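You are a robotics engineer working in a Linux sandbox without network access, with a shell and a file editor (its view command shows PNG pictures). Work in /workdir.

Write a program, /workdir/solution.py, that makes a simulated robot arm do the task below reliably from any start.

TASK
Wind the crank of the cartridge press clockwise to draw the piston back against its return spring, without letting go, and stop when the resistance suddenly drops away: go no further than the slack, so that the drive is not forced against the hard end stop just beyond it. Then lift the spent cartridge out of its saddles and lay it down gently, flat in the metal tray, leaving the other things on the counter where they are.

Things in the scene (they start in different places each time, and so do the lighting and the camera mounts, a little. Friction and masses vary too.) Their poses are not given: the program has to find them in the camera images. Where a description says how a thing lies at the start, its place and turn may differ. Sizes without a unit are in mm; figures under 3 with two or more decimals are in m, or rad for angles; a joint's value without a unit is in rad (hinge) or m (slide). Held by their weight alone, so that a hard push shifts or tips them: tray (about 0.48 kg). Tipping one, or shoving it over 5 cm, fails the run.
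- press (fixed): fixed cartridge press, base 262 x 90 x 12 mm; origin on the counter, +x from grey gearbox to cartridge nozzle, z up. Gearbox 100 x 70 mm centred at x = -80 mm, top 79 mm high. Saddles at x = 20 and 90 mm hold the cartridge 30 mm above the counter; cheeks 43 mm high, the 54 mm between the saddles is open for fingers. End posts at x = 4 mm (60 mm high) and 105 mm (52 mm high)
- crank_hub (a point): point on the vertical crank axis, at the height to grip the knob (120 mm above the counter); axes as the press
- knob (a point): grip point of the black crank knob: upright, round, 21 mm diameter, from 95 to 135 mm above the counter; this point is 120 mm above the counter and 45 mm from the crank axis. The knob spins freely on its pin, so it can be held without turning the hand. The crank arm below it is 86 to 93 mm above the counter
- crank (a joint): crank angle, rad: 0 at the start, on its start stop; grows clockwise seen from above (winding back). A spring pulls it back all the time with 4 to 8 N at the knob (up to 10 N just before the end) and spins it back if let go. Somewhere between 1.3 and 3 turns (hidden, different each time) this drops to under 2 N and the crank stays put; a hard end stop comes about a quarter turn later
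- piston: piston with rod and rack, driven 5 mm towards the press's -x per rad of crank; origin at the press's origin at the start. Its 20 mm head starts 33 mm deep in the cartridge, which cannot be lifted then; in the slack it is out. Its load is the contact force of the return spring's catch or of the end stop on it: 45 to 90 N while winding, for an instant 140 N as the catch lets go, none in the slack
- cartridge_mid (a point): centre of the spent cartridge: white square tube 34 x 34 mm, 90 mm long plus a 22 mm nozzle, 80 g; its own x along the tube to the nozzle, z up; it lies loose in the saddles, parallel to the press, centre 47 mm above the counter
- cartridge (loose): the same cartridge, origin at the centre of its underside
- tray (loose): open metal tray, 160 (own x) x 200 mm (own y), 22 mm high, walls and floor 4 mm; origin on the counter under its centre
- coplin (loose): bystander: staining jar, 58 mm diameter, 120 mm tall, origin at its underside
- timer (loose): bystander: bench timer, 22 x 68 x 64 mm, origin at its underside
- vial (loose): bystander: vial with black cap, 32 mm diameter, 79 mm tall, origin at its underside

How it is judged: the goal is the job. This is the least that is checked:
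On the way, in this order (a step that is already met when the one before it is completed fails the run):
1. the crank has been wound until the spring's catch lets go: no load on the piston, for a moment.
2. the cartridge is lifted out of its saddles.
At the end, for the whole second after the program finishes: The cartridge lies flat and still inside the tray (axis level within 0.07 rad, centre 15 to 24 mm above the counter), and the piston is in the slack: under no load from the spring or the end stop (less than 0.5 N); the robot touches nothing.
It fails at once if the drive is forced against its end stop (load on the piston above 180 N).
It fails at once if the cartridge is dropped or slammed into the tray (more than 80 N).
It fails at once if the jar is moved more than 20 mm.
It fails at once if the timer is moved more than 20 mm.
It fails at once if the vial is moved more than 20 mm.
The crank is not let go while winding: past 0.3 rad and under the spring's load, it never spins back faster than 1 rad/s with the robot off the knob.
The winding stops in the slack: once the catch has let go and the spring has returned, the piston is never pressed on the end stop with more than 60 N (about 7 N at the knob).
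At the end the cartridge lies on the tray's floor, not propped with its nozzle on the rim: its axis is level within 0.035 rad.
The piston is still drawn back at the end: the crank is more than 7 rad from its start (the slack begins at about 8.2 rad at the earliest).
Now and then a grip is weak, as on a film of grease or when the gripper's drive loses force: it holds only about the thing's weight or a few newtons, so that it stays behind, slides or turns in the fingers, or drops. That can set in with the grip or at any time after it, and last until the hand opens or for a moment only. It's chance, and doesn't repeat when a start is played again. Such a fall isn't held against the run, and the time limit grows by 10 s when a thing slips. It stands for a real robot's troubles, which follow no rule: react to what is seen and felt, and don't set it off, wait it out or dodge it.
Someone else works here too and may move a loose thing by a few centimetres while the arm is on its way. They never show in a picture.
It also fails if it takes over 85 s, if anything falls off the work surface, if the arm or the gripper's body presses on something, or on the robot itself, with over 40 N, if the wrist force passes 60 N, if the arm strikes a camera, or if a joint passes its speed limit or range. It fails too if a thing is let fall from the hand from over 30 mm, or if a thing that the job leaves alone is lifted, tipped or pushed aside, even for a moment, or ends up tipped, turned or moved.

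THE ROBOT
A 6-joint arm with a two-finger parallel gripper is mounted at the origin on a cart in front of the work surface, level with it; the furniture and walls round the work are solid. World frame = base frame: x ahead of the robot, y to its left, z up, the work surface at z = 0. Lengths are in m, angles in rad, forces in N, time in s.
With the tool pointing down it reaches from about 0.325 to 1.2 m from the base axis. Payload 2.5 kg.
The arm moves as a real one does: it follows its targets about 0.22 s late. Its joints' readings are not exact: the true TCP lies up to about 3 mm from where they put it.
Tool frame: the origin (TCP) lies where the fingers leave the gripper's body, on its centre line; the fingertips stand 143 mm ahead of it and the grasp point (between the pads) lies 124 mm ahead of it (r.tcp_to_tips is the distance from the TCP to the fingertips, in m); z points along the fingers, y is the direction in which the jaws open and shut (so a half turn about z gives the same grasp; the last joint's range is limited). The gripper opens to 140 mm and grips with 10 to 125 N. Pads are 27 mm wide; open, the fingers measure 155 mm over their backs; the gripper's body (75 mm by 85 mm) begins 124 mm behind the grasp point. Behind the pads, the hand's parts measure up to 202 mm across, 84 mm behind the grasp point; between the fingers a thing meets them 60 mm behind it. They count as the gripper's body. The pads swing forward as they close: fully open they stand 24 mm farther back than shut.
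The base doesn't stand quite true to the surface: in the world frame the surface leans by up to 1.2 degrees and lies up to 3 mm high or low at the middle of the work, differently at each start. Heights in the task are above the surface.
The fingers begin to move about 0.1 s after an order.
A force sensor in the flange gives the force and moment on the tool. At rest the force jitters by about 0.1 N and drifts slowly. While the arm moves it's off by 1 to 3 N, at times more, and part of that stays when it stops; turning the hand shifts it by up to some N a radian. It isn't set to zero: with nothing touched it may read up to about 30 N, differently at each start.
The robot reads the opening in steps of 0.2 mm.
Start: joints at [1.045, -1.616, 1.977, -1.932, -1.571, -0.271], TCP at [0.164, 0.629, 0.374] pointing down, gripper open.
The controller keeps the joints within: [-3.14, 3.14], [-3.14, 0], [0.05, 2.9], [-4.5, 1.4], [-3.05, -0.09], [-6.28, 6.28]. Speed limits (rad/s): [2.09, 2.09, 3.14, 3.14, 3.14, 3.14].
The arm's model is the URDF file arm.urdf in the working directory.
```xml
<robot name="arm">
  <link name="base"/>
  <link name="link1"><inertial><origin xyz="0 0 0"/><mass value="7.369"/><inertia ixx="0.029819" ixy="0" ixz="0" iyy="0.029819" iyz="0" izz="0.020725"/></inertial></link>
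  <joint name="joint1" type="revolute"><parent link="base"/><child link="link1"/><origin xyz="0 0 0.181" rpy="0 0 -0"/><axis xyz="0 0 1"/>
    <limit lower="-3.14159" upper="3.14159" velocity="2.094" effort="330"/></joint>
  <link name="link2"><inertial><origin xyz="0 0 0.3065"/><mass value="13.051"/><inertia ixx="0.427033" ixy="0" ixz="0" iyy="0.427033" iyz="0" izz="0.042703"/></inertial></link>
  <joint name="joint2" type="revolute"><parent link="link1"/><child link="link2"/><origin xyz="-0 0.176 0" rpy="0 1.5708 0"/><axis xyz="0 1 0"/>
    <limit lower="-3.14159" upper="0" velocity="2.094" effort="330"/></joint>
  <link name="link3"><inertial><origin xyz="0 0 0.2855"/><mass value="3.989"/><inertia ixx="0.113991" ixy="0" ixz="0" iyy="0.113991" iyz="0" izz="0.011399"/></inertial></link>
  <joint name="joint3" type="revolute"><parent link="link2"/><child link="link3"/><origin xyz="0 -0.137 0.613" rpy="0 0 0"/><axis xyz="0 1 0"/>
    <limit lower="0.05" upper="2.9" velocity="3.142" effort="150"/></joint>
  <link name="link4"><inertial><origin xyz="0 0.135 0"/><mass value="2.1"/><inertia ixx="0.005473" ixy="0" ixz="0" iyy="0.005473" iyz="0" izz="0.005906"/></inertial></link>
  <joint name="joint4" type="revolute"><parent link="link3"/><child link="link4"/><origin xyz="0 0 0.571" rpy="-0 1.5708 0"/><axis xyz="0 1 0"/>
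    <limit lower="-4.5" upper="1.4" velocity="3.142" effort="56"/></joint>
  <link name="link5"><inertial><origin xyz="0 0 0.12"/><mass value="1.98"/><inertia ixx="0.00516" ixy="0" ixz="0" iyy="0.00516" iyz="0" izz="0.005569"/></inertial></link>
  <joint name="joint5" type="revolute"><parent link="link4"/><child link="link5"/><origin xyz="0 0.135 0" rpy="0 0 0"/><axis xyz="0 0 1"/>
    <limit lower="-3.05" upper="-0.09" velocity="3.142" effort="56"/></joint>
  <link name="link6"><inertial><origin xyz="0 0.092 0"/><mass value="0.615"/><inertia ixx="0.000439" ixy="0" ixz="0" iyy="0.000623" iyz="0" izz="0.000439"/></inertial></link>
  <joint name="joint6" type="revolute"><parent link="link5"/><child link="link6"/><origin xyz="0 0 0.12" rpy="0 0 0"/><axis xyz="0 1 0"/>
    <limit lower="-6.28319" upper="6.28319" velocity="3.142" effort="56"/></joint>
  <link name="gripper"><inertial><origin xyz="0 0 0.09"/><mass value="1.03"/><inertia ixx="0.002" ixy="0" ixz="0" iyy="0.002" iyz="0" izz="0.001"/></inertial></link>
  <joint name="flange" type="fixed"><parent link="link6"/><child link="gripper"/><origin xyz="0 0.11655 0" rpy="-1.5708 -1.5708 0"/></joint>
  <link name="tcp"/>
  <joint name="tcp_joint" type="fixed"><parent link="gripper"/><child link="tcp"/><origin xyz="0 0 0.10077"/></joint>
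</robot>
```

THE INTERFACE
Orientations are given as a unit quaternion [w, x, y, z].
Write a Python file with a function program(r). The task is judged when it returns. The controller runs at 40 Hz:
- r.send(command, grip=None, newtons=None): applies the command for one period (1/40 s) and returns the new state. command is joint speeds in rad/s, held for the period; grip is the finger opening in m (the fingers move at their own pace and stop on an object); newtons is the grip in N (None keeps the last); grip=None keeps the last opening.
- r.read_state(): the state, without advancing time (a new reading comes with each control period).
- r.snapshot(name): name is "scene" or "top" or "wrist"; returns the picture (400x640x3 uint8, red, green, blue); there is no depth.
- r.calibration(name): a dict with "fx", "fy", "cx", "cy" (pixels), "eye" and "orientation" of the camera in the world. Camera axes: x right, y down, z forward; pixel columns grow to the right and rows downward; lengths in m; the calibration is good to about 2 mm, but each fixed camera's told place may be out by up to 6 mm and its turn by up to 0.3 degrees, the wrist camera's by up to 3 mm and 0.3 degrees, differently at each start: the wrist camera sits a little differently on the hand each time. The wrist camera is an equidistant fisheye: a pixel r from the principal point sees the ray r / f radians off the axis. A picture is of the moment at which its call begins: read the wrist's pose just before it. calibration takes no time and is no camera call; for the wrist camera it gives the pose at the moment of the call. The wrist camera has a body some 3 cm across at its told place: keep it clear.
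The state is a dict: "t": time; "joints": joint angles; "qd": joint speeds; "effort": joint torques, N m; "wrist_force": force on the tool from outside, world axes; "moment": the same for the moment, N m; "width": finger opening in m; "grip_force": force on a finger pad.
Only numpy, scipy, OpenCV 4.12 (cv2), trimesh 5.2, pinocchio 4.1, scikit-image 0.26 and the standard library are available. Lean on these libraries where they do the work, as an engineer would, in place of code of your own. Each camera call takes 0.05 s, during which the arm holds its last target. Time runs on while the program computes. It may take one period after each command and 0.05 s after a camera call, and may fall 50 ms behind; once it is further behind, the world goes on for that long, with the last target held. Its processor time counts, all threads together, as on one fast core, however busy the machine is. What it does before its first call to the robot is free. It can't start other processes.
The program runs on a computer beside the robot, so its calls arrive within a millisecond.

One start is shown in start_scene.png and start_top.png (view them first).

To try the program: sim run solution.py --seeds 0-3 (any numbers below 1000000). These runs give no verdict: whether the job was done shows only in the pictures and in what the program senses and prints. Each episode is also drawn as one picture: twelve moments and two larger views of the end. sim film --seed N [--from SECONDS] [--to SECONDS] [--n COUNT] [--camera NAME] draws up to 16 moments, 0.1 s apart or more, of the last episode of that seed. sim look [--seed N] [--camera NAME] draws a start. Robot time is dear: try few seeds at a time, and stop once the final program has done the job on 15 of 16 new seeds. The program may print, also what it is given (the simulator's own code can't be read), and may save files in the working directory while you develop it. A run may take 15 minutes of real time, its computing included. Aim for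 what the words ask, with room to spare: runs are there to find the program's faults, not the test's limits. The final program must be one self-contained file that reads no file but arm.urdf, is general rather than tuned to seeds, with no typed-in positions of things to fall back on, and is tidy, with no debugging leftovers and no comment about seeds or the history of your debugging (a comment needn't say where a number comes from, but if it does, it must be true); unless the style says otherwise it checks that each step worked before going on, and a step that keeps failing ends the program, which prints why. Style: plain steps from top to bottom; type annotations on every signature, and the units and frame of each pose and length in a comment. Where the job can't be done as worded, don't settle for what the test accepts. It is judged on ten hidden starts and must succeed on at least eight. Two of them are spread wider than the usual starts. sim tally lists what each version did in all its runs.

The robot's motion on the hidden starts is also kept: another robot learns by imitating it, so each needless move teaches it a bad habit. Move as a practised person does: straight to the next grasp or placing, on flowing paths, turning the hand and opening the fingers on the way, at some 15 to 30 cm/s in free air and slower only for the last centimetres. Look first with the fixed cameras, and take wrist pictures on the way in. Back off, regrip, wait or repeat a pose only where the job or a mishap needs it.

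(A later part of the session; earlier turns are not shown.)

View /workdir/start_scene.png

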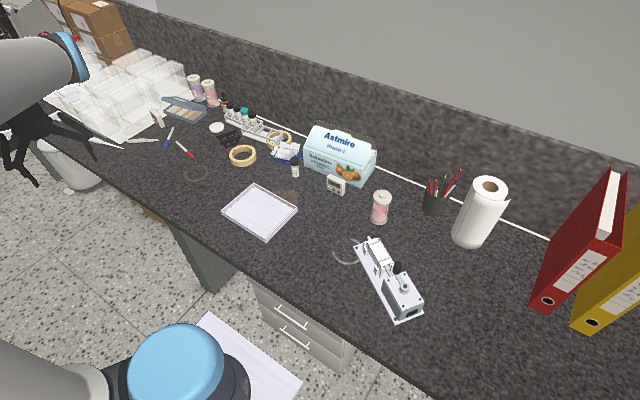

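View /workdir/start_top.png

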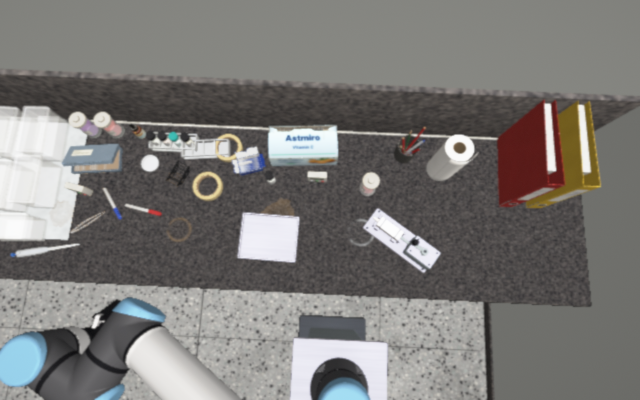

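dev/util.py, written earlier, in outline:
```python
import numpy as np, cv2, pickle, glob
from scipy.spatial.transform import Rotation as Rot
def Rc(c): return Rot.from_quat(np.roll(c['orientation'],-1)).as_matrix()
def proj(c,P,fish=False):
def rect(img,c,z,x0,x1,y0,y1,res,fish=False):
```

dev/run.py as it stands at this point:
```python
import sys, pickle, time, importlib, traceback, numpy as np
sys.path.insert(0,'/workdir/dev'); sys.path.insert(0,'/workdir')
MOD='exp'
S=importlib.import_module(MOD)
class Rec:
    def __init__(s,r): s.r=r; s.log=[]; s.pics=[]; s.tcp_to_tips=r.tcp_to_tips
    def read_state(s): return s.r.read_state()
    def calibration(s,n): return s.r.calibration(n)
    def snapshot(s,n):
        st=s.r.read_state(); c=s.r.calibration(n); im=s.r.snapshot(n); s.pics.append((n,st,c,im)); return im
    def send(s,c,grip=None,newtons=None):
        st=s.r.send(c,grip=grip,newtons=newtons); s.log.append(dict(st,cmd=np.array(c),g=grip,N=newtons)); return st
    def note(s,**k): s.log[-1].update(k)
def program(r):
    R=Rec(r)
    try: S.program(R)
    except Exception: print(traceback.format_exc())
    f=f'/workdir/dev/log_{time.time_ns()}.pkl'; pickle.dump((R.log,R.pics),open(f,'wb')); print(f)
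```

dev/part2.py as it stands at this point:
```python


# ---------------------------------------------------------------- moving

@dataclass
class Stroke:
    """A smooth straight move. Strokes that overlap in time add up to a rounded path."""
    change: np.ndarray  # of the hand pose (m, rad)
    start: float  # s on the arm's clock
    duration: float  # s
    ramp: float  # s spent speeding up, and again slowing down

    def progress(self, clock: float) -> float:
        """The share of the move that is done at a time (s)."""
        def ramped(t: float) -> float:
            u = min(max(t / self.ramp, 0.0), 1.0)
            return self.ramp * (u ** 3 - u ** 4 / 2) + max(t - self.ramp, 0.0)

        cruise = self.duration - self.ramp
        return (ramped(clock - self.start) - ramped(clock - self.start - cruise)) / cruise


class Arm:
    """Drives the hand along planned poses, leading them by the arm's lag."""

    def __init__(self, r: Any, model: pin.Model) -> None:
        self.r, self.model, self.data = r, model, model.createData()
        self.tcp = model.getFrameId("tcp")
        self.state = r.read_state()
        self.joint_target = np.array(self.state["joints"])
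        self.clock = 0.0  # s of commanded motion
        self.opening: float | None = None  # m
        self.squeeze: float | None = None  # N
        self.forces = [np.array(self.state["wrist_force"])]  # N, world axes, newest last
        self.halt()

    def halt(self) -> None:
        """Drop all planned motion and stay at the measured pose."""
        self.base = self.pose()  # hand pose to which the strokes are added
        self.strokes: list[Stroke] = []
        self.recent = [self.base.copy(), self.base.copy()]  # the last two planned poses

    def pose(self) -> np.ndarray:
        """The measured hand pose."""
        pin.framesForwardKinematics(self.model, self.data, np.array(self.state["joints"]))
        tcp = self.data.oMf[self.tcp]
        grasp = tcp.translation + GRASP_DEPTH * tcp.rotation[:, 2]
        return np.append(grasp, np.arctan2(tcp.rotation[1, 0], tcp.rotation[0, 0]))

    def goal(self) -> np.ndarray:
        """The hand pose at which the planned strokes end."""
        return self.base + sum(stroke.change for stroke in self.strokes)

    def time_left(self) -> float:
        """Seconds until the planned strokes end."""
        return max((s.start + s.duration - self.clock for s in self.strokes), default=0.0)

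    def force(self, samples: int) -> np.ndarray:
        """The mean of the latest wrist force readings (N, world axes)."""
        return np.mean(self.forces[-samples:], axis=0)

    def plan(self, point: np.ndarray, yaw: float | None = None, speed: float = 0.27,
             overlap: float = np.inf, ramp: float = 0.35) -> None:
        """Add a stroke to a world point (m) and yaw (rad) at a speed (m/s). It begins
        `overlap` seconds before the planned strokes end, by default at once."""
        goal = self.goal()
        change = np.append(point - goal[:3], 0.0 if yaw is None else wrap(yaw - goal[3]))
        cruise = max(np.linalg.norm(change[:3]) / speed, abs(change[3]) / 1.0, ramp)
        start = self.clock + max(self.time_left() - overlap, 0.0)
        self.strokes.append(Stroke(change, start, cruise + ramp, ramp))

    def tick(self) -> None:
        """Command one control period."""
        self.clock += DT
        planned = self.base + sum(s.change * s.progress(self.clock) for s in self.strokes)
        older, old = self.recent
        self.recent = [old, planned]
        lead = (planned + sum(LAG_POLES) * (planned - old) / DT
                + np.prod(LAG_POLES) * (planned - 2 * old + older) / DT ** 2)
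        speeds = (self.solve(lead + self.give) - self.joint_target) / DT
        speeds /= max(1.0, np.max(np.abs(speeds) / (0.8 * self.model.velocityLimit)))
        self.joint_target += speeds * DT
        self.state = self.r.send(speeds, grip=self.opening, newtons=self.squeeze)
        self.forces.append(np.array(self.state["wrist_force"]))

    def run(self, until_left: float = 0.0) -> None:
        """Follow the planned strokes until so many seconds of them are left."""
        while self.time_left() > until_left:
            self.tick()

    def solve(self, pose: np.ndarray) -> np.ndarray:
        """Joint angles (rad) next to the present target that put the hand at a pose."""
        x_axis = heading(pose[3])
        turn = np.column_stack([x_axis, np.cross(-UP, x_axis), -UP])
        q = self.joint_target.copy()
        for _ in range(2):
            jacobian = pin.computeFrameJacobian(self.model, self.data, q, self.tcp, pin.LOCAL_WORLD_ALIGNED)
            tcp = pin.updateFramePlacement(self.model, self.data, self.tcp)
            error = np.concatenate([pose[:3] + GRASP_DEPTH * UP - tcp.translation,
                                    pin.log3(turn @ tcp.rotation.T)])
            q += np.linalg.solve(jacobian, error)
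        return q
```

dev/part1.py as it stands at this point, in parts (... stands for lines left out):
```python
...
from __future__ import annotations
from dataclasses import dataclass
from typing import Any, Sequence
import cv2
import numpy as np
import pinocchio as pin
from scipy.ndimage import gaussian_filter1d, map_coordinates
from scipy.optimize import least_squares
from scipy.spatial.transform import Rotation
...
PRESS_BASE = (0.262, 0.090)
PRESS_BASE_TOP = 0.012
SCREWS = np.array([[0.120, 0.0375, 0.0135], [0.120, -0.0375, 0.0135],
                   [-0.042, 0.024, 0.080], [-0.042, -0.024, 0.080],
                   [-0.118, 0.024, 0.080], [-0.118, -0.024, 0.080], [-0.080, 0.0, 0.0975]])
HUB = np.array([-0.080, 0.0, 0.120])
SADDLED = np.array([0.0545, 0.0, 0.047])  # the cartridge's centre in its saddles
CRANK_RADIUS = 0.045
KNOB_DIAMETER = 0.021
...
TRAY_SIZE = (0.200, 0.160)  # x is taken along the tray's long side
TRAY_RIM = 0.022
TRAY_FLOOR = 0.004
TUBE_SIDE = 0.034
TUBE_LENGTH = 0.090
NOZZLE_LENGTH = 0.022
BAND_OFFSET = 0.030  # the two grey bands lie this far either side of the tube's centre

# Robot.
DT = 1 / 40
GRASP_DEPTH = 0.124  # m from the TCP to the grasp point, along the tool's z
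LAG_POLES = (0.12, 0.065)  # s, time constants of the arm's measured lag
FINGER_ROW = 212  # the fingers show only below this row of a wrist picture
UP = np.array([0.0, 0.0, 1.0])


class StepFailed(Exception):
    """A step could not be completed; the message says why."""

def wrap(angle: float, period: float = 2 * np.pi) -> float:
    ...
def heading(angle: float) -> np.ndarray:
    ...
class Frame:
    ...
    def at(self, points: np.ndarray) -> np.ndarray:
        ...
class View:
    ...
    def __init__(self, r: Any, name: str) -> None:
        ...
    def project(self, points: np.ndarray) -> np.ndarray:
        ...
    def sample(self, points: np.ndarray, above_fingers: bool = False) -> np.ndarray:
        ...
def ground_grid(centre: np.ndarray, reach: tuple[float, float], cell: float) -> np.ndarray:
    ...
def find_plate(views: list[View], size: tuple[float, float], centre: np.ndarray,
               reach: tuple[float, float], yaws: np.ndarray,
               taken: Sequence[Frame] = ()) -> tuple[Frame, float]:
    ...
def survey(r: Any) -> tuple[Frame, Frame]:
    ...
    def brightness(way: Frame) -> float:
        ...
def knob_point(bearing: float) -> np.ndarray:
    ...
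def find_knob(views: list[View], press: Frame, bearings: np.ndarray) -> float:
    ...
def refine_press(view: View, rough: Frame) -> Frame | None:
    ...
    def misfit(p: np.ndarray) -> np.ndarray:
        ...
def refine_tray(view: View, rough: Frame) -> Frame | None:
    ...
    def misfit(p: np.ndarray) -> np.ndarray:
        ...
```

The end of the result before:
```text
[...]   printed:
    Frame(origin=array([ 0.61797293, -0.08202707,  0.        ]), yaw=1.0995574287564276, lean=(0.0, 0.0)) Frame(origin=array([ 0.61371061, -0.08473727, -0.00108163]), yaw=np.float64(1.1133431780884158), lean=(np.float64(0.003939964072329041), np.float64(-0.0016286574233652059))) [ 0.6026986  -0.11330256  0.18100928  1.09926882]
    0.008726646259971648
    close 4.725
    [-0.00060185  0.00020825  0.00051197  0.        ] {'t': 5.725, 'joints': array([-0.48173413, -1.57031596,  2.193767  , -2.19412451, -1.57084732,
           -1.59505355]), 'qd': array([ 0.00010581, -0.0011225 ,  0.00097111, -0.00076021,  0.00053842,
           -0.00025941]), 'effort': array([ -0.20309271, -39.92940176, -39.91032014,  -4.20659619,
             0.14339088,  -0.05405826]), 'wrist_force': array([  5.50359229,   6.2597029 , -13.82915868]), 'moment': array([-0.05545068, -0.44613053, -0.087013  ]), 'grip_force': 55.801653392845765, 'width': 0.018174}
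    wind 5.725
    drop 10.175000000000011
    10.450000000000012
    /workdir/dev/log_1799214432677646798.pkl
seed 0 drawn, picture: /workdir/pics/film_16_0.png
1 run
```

```bash
cd /workdir/dev; cat > pl.py <<'E'
from util import *; import sys
f=sorted(glob.glob('/workdir/dev/log_*.pkl'))[int(sys.argv[1]) if len(sys.argv)>1 else -1]
log,pics=pickle.load(open(f,'rb'))
L=[l for l in log if l['t']>4]; g=lambda k,L=L:np.array([l[k] for l in L]); t=g('t')
W=[l for l in log if 'res' in l]; tw=g('t',W)
M0=g('moment')[20:28].mean(0); M=g('moment',W)-M0; Fm=np.c_[-M[:,1],M[:,0],0*tw]/.225; n=g('n',W); T=np.cross(n,[0,0,1])
plot([('F',t,g('wrist_force')-g('wrist_force')[20:28].mean(0)),('M',t,g('moment')-M0),('res,from M',tw,np.c_[g('res',W),-(Fm*T).sum(1)]),('rad,fromM,fz',tw,np.c_[g('rad',W),(Fm*n).sum(1),g('fz',W)]),('give',tw,1e3*g('give',W)),('w,gf',t,np.c_[np.minimum(g('width')*1e3,60),g('grip_force')])])
E
python pl.py
```

View /workdir/dev/plot.png

View /workdir/pics/film_16_0.png

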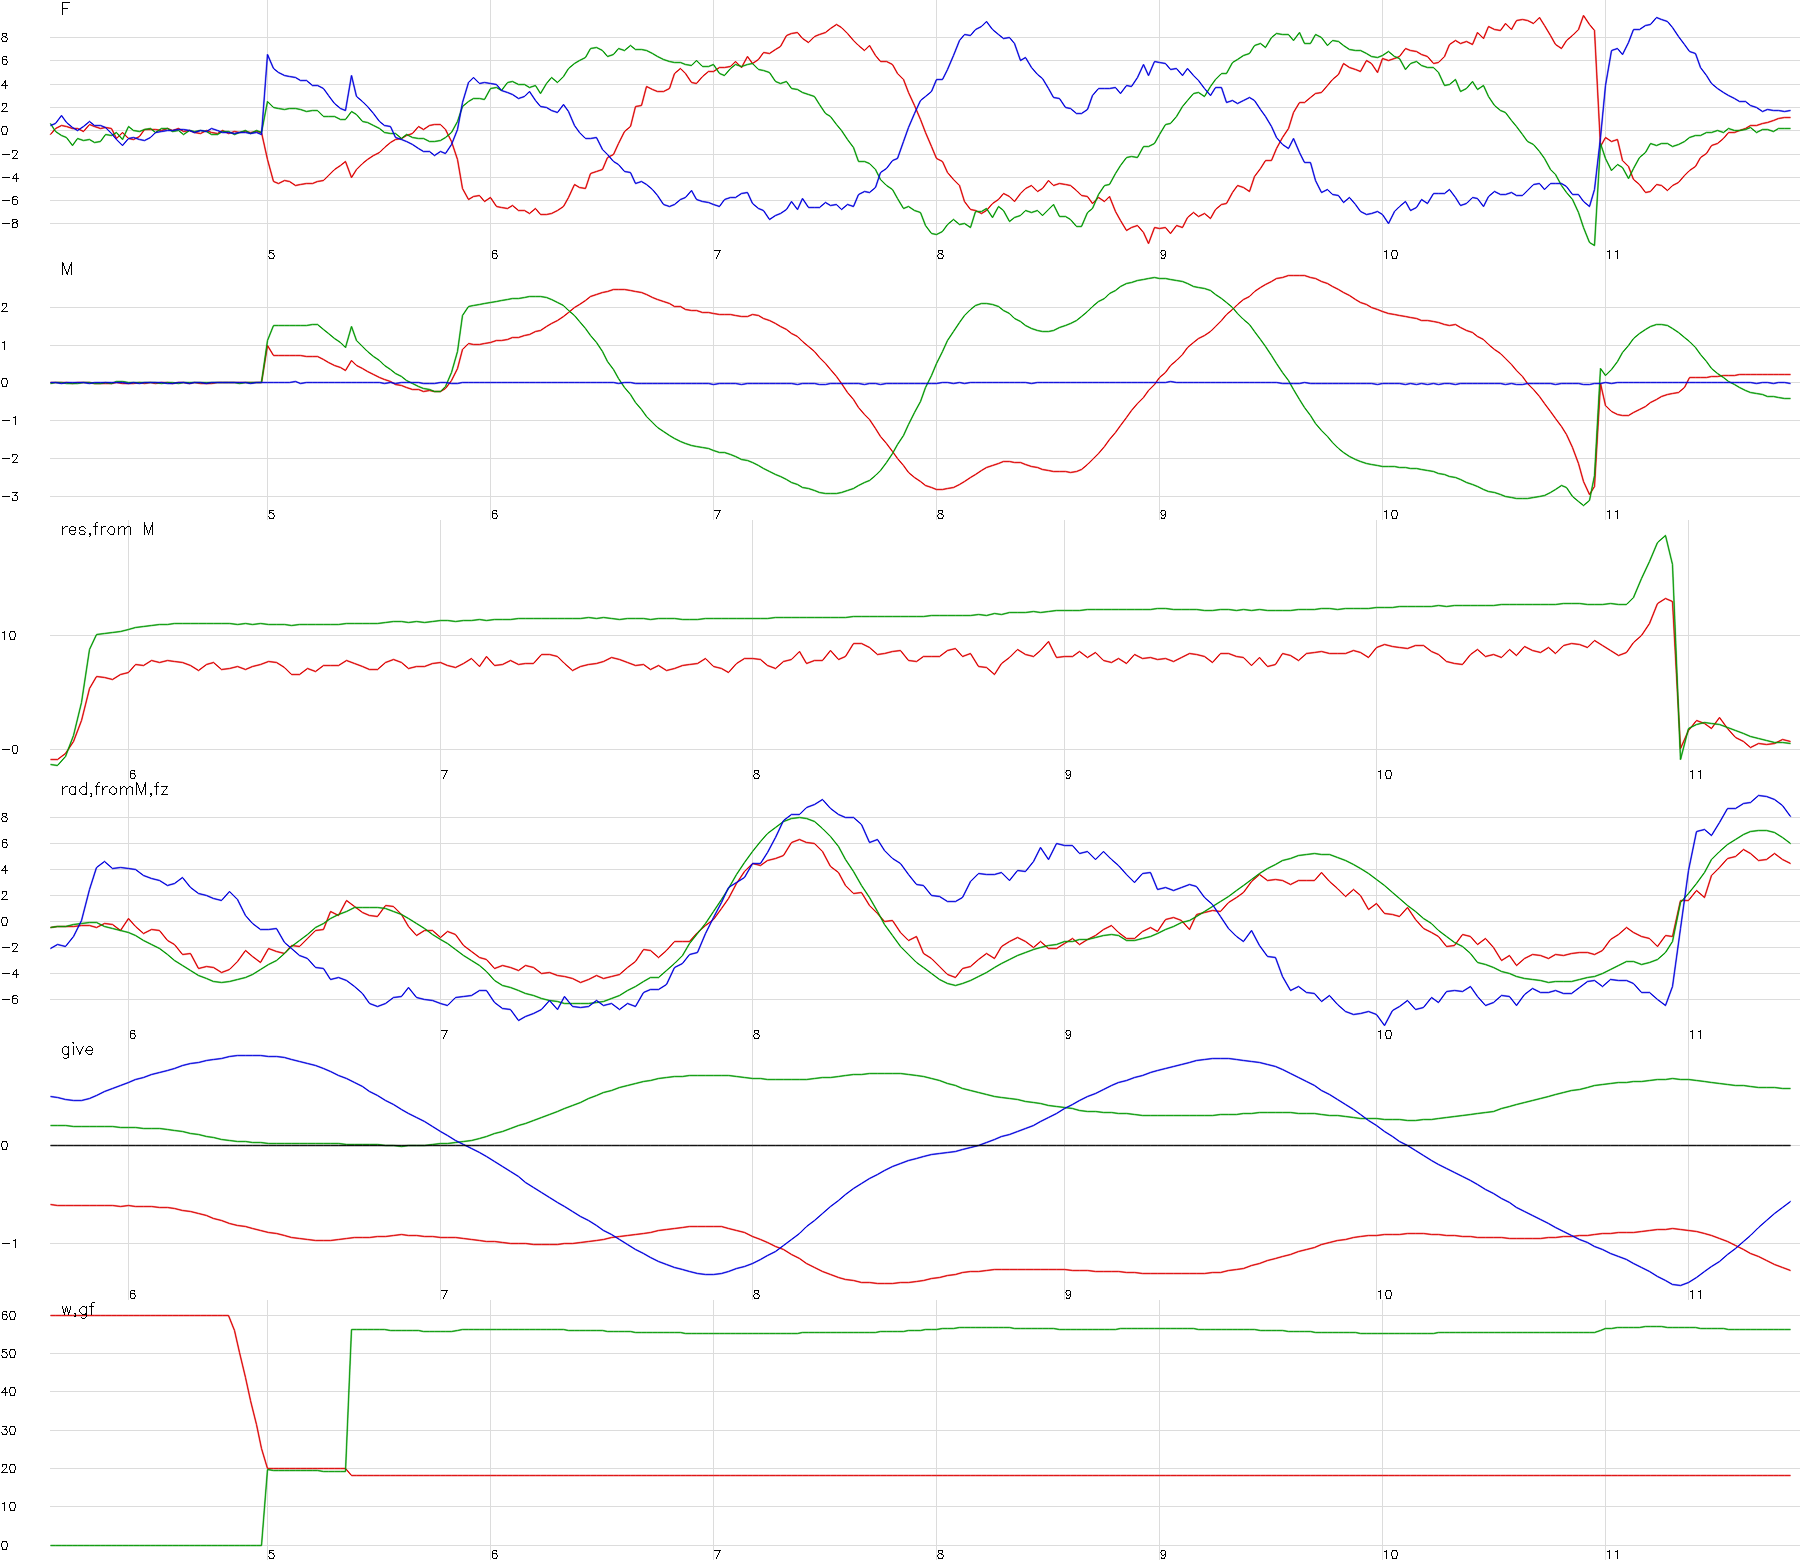

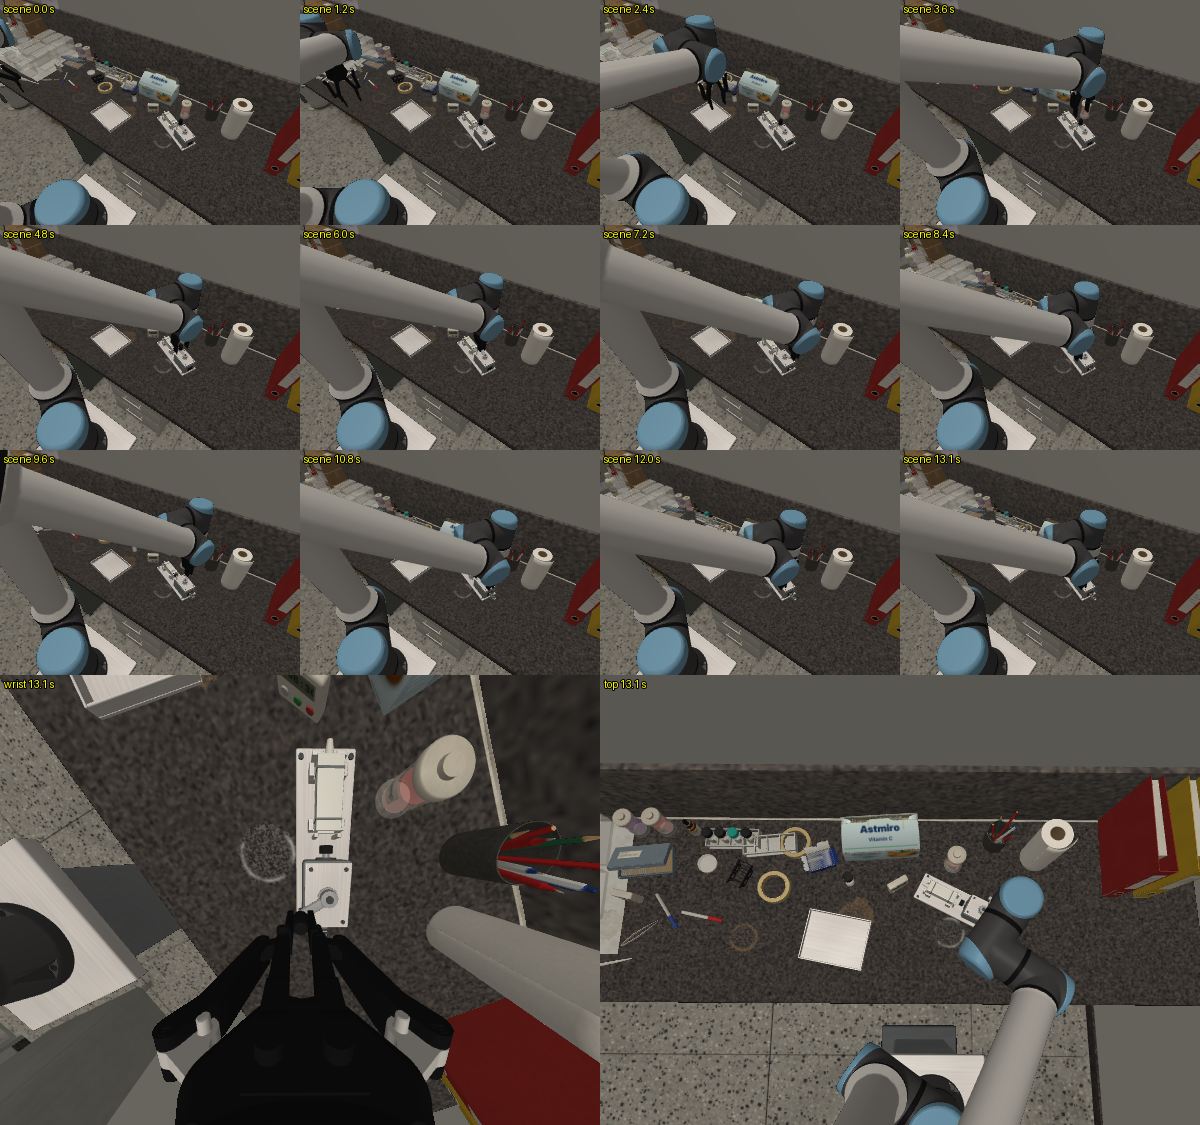

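```bash
cd /workdir/dev; python - <<'E'
s=open('part2.py').read()
s=s.replace('''        self.forces = [np.array(self.state["wrist_force"])]  # N, world axes, newest last
''','''        self.readings = [self.state]  # newest last
        self.give = np.zeros(4)  # added to the planned pose as the hand yields to contact
''')
s=s.replace("self.base = self.pose()  #","self.base = self.pose() - self.give  #")
s=s.replace('''        self.forces.append(np.array(self.state["wrist_force"]))''','''        self.readings.append(self.state)''')
a=s.index("    def force("); b=s.index("    def plan(")
s=s[:a]+'''    def force(self, samples: int) -> np.ndarray:
        """The force on the fingers (N, world axes, not zeroed), over the latest readings.
        Its level part comes from the moment, which is far less noisy while the arm moves."""
        latest = self.readings[-samples:]
        moment = np.mean([s["moment"] for s in latest], axis=0)
        upward = np.mean([s["wrist_force"][2] for s in latest])
        return np.array([-moment[1] / SENSOR_LEVER, moment[0] / SENSOR_LEVER, upward])

'''+s[b:]
open('part2.py','w').write(s)
s=open('part1.py').read()
s=s.replace("FINGER_ROW =","SENSOR_LEVER = 0.33  # m, measured ratio of wrist moment to side force on the pads\nFINGER_ROW =")
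open('part1.py','w').write(s)
E
cat > part3.py <<'E'

def program(r):
    model=pin.buildModelFromUrdf("arm.urdf")
    arm=Arm(r,model)
    press,tray=survey(r)
    arm.opening=.055; arm.squeeze=15
    k=press.at(knob_point(0))
    arm.plan(k+.11*UP,press.yaw,ramp=.5)
    arm.plan(k+.04*UP,overlap=.6,speed=.16)
    arm.run(.35)
    v=View(r,'wrist'); p=refine_press(v,press); print(press,p,arm.pose()); press=p
    b=find_knob([v],press,np.radians(np.arange(-20,20,.5))); print(b); b=0
    arm.plan(press.at(knob_point(b)),press.yaw,speed=.1)
    arm.run(.05)
    arm.opening=0
    for _ in range(6): arm.tick()
    f0=arm.force(3); print('close',arm.state['t'])
    for i in range(14):
        arm.give[:3]+=.0003*(arm.force(2)-f0)*DT; arm.tick()
    arm.squeeze=50
    g=arm.goal()[:3]-press.at(knob_point(b)); th=0; w=0; res=[]; stop=False; print('wind',arm.state['t']); ths=[]
    a=0
    while True:
        a=min(1,a+DT/.5) if not stop else a-DT/.3
        if a<=0: break
        w=2.4*a*a*(3-2*a); th+=w*DT
        arm.base=np.append(press.at(knob_point(b-th))+g,arm.goal()[3]); arm.strokes=[]
        arm.tick()
        n=heading(press.yaw+b-th+w*.035); t=np.cross(n,UP); f=arm.force(1)-f0
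        arm.give[:3]+=.0003*DT*((f@n)*n+f[2]*UP)
        res.append(-f@t); r.note(th=th,res=-f@t,rad=f@n,fz=f[2],give=arm.give.copy(),n=n)
        if np.linalg.norm(f)>30 or th>20: stop=True; print('abort')
        if not stop and th>7.5 and np.mean(res[-3:])<min(3,.6*np.median(res[-30:-4])): stop=True; print('drop',th)
    print(th,arm.give)
    arm.opening=.042
    for _ in range(8): arm.tick()
    c=press.at(SADDLED)+.009*UP
    here=arm.goal()[:3]
    arm.plan(here+.04*UP,speed=.15)
    arm.plan(np.r_[c[:2],here[2]+.04],overlap=.4)
    arm.opening=.056
    arm.plan(c,overlap=.4,speed=.18)
    arm.run(.6); View(r,'wrist')
    arm.run(.05); arm.opening=0; arm.squeeze=30
    for _ in range(14): arm.tick()
    print('grip',arm.state['t'],arm.state['width'],arm.state['grip_force'])
    arm.plan(c+.10*UP,speed=.18)
    yaw=press.yaw+wrap(tray.yaw-press.yaw,np.pi)
    arm.plan(tray.origin+.15*UP-.011*heading(yaw),yaw,overlap=.45)
    arm.run(1.6); View(r,'wrist')
    arm.run(.6); tr=refine_tray(View(r,'wrist'),tray); print(tray,tr)
    arm.run(.3); tr=refine_tray(View(r,'wrist'),tray); print(tr); tray=tr or tray
    p=tray.origin+(TRAY_FLOOR+.017+.009)*UP-.011*heading(yaw)
    arm.plan(p+.012*UP,speed=.2); arm.run(.4);  print(refine_tray(View(r,'wrist'),tray)); arm.run(.1)
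    arm.plan(p-.02*UP,speed=.012,ramp=.1)
    for _ in range(6): arm.tick()
    f0=arm.force(4)
    while arm.time_left()>0 and arm.force(1)[2]-f0[2]<3: arm.tick()
    print('touch',arm.state['t'],arm.pose(),p,arm.give); arm.halt(); arm.opening=.056
    for _ in range(10): arm.tick()
    arm.plan(arm.goal()[:3]+.08*UP,speed=.18); arm.run(); View(r,'wrist'); View(r,'top'); View(r,'scene')
E
cat part1.py part2.py part3.py > exp.py; cd ..; sim run dev/run.py --seeds 1-2; cd dev; python pl.py; cat > wp.py <<'E'
from util import *; import sys
I=[]
for k in sys.argv[1:]:
    log,pics=pickle.load(open(sorted(glob.glob('/workdir/dev/log_*.pkl'))[int(k)],'rb'))
    for n,s,c,im in pics[2:]:
        im=im.copy(); cv2.putText(im,f'{k} {n} {s["t"]:.2f}',(5,15),0,.5,(255,255,0)); I.append(im)
while len(I)%3: I.append(I[0]*0)
cv2.imwrite('/workdir/dev/m.png',np.vstack([np.hstack(I[i:i+3]) for i in range(0,len(I),3)])[...,::-1])
E
python wp.py -1
```

View /workdir/dev/plot.png

View /workdir/dev/m.png

```text
seed 1: ran (20.32 s)
  peaks (forces smoothed over 0.04 s; joint_speed as a share of its limit): {'wrist_N': 14.64, 'joint_speed': 0.38}
  printed:
    Frame(origin=array([0.61297293, 0.02797293, 0.        ]), yaw=2.251474735072685, lean=(0.0, 0.0)) Frame(origin=array([ 0.61888172,  0.01794694, -0.00273405]), yaw=np.float64(2.273553226260596), lean=(np.float64(0.007201007797032891), np.float64(0.0009587301221473909))) [0.6335158  0.00402503 0.19210385 2.24616806]
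    0.0
    close 4.3
    wind 4.65
    drop 15.210000000000036
    15.540000000000036 [ 0.00074933  0.00035441 -0.00012508  0.        ]
    grip 13.9 0.033086 29.471688866615295
    Frame(origin=array([0.48387503, 0.32887503, 0.        ]), yaw=1.53588974175501, lean=(0.0, 0.0)) Frame(origin=array([0.48733185, 0.31990775, 0.0021199 ]), yaw=np.float64(1.5519777002938233), lean=(0.0, 0.0))
    Frame(origin=array([0.48731924, 0.3206394 , 0.00185111]), yaw=np.float64(1.5508780534722624), lean=(0.0, 0.0))
    Frame(origin=array([0.48725659, 0.32072202, 0.00170014]), yaw=np.float64(1.550550797554836), lean=(0.0, 0.0))
    touch 17.825 [0.48768385 0.30999975 0.02810354 1.53589177] [0.48693534 0.3096461  0.03185111] [ 0.00074933  0.00035441 -0.00012508  0.        ]
    /workdir/dev/log_1799214520508070420.pkl
seed 2: ran (4.93 s)
  peaks (forces smoothed over 0.04 s; joint_speed as a share of its limit): {'wrist_N': 1.52, 'joint_speed': 0.28}
  printed:
    Frame(origin=array([ 0.62297293, -0.05202707,  0.        ]), yaw=1.3788101090755205, lean=(0.0, 0.0)) None [ 0.61500222 -0.08296131  0.19240868  1.37814719]
    Traceback (most recent call last):
      File "/workdir/dev/run.py", line 16, in program
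        try: S.program(R)
             ~~~~~~~~~^^^
      File "/workdir/dev/exp.py", line 384, in program
        b=find_knob([v],press,np.radians(np.arange(-20,20,.5))); print(b); b=0
      File "/workdir/dev/exp.py", line 179, in find_knob
        points = press.at(np.array([knob_point(b) + shell for b in bearings]))
                 ^^^^^^^^
    AttributeError: 'NoneType' object has no attribute 'at'
    
    /workdir/dev/log_1799214503904007243.pkl
seed 1 drawn, picture: /workdir/pics/film_18_1.png
seed 2 drawn, picture: /workdir/pics/film_18_2.png
2 run
```

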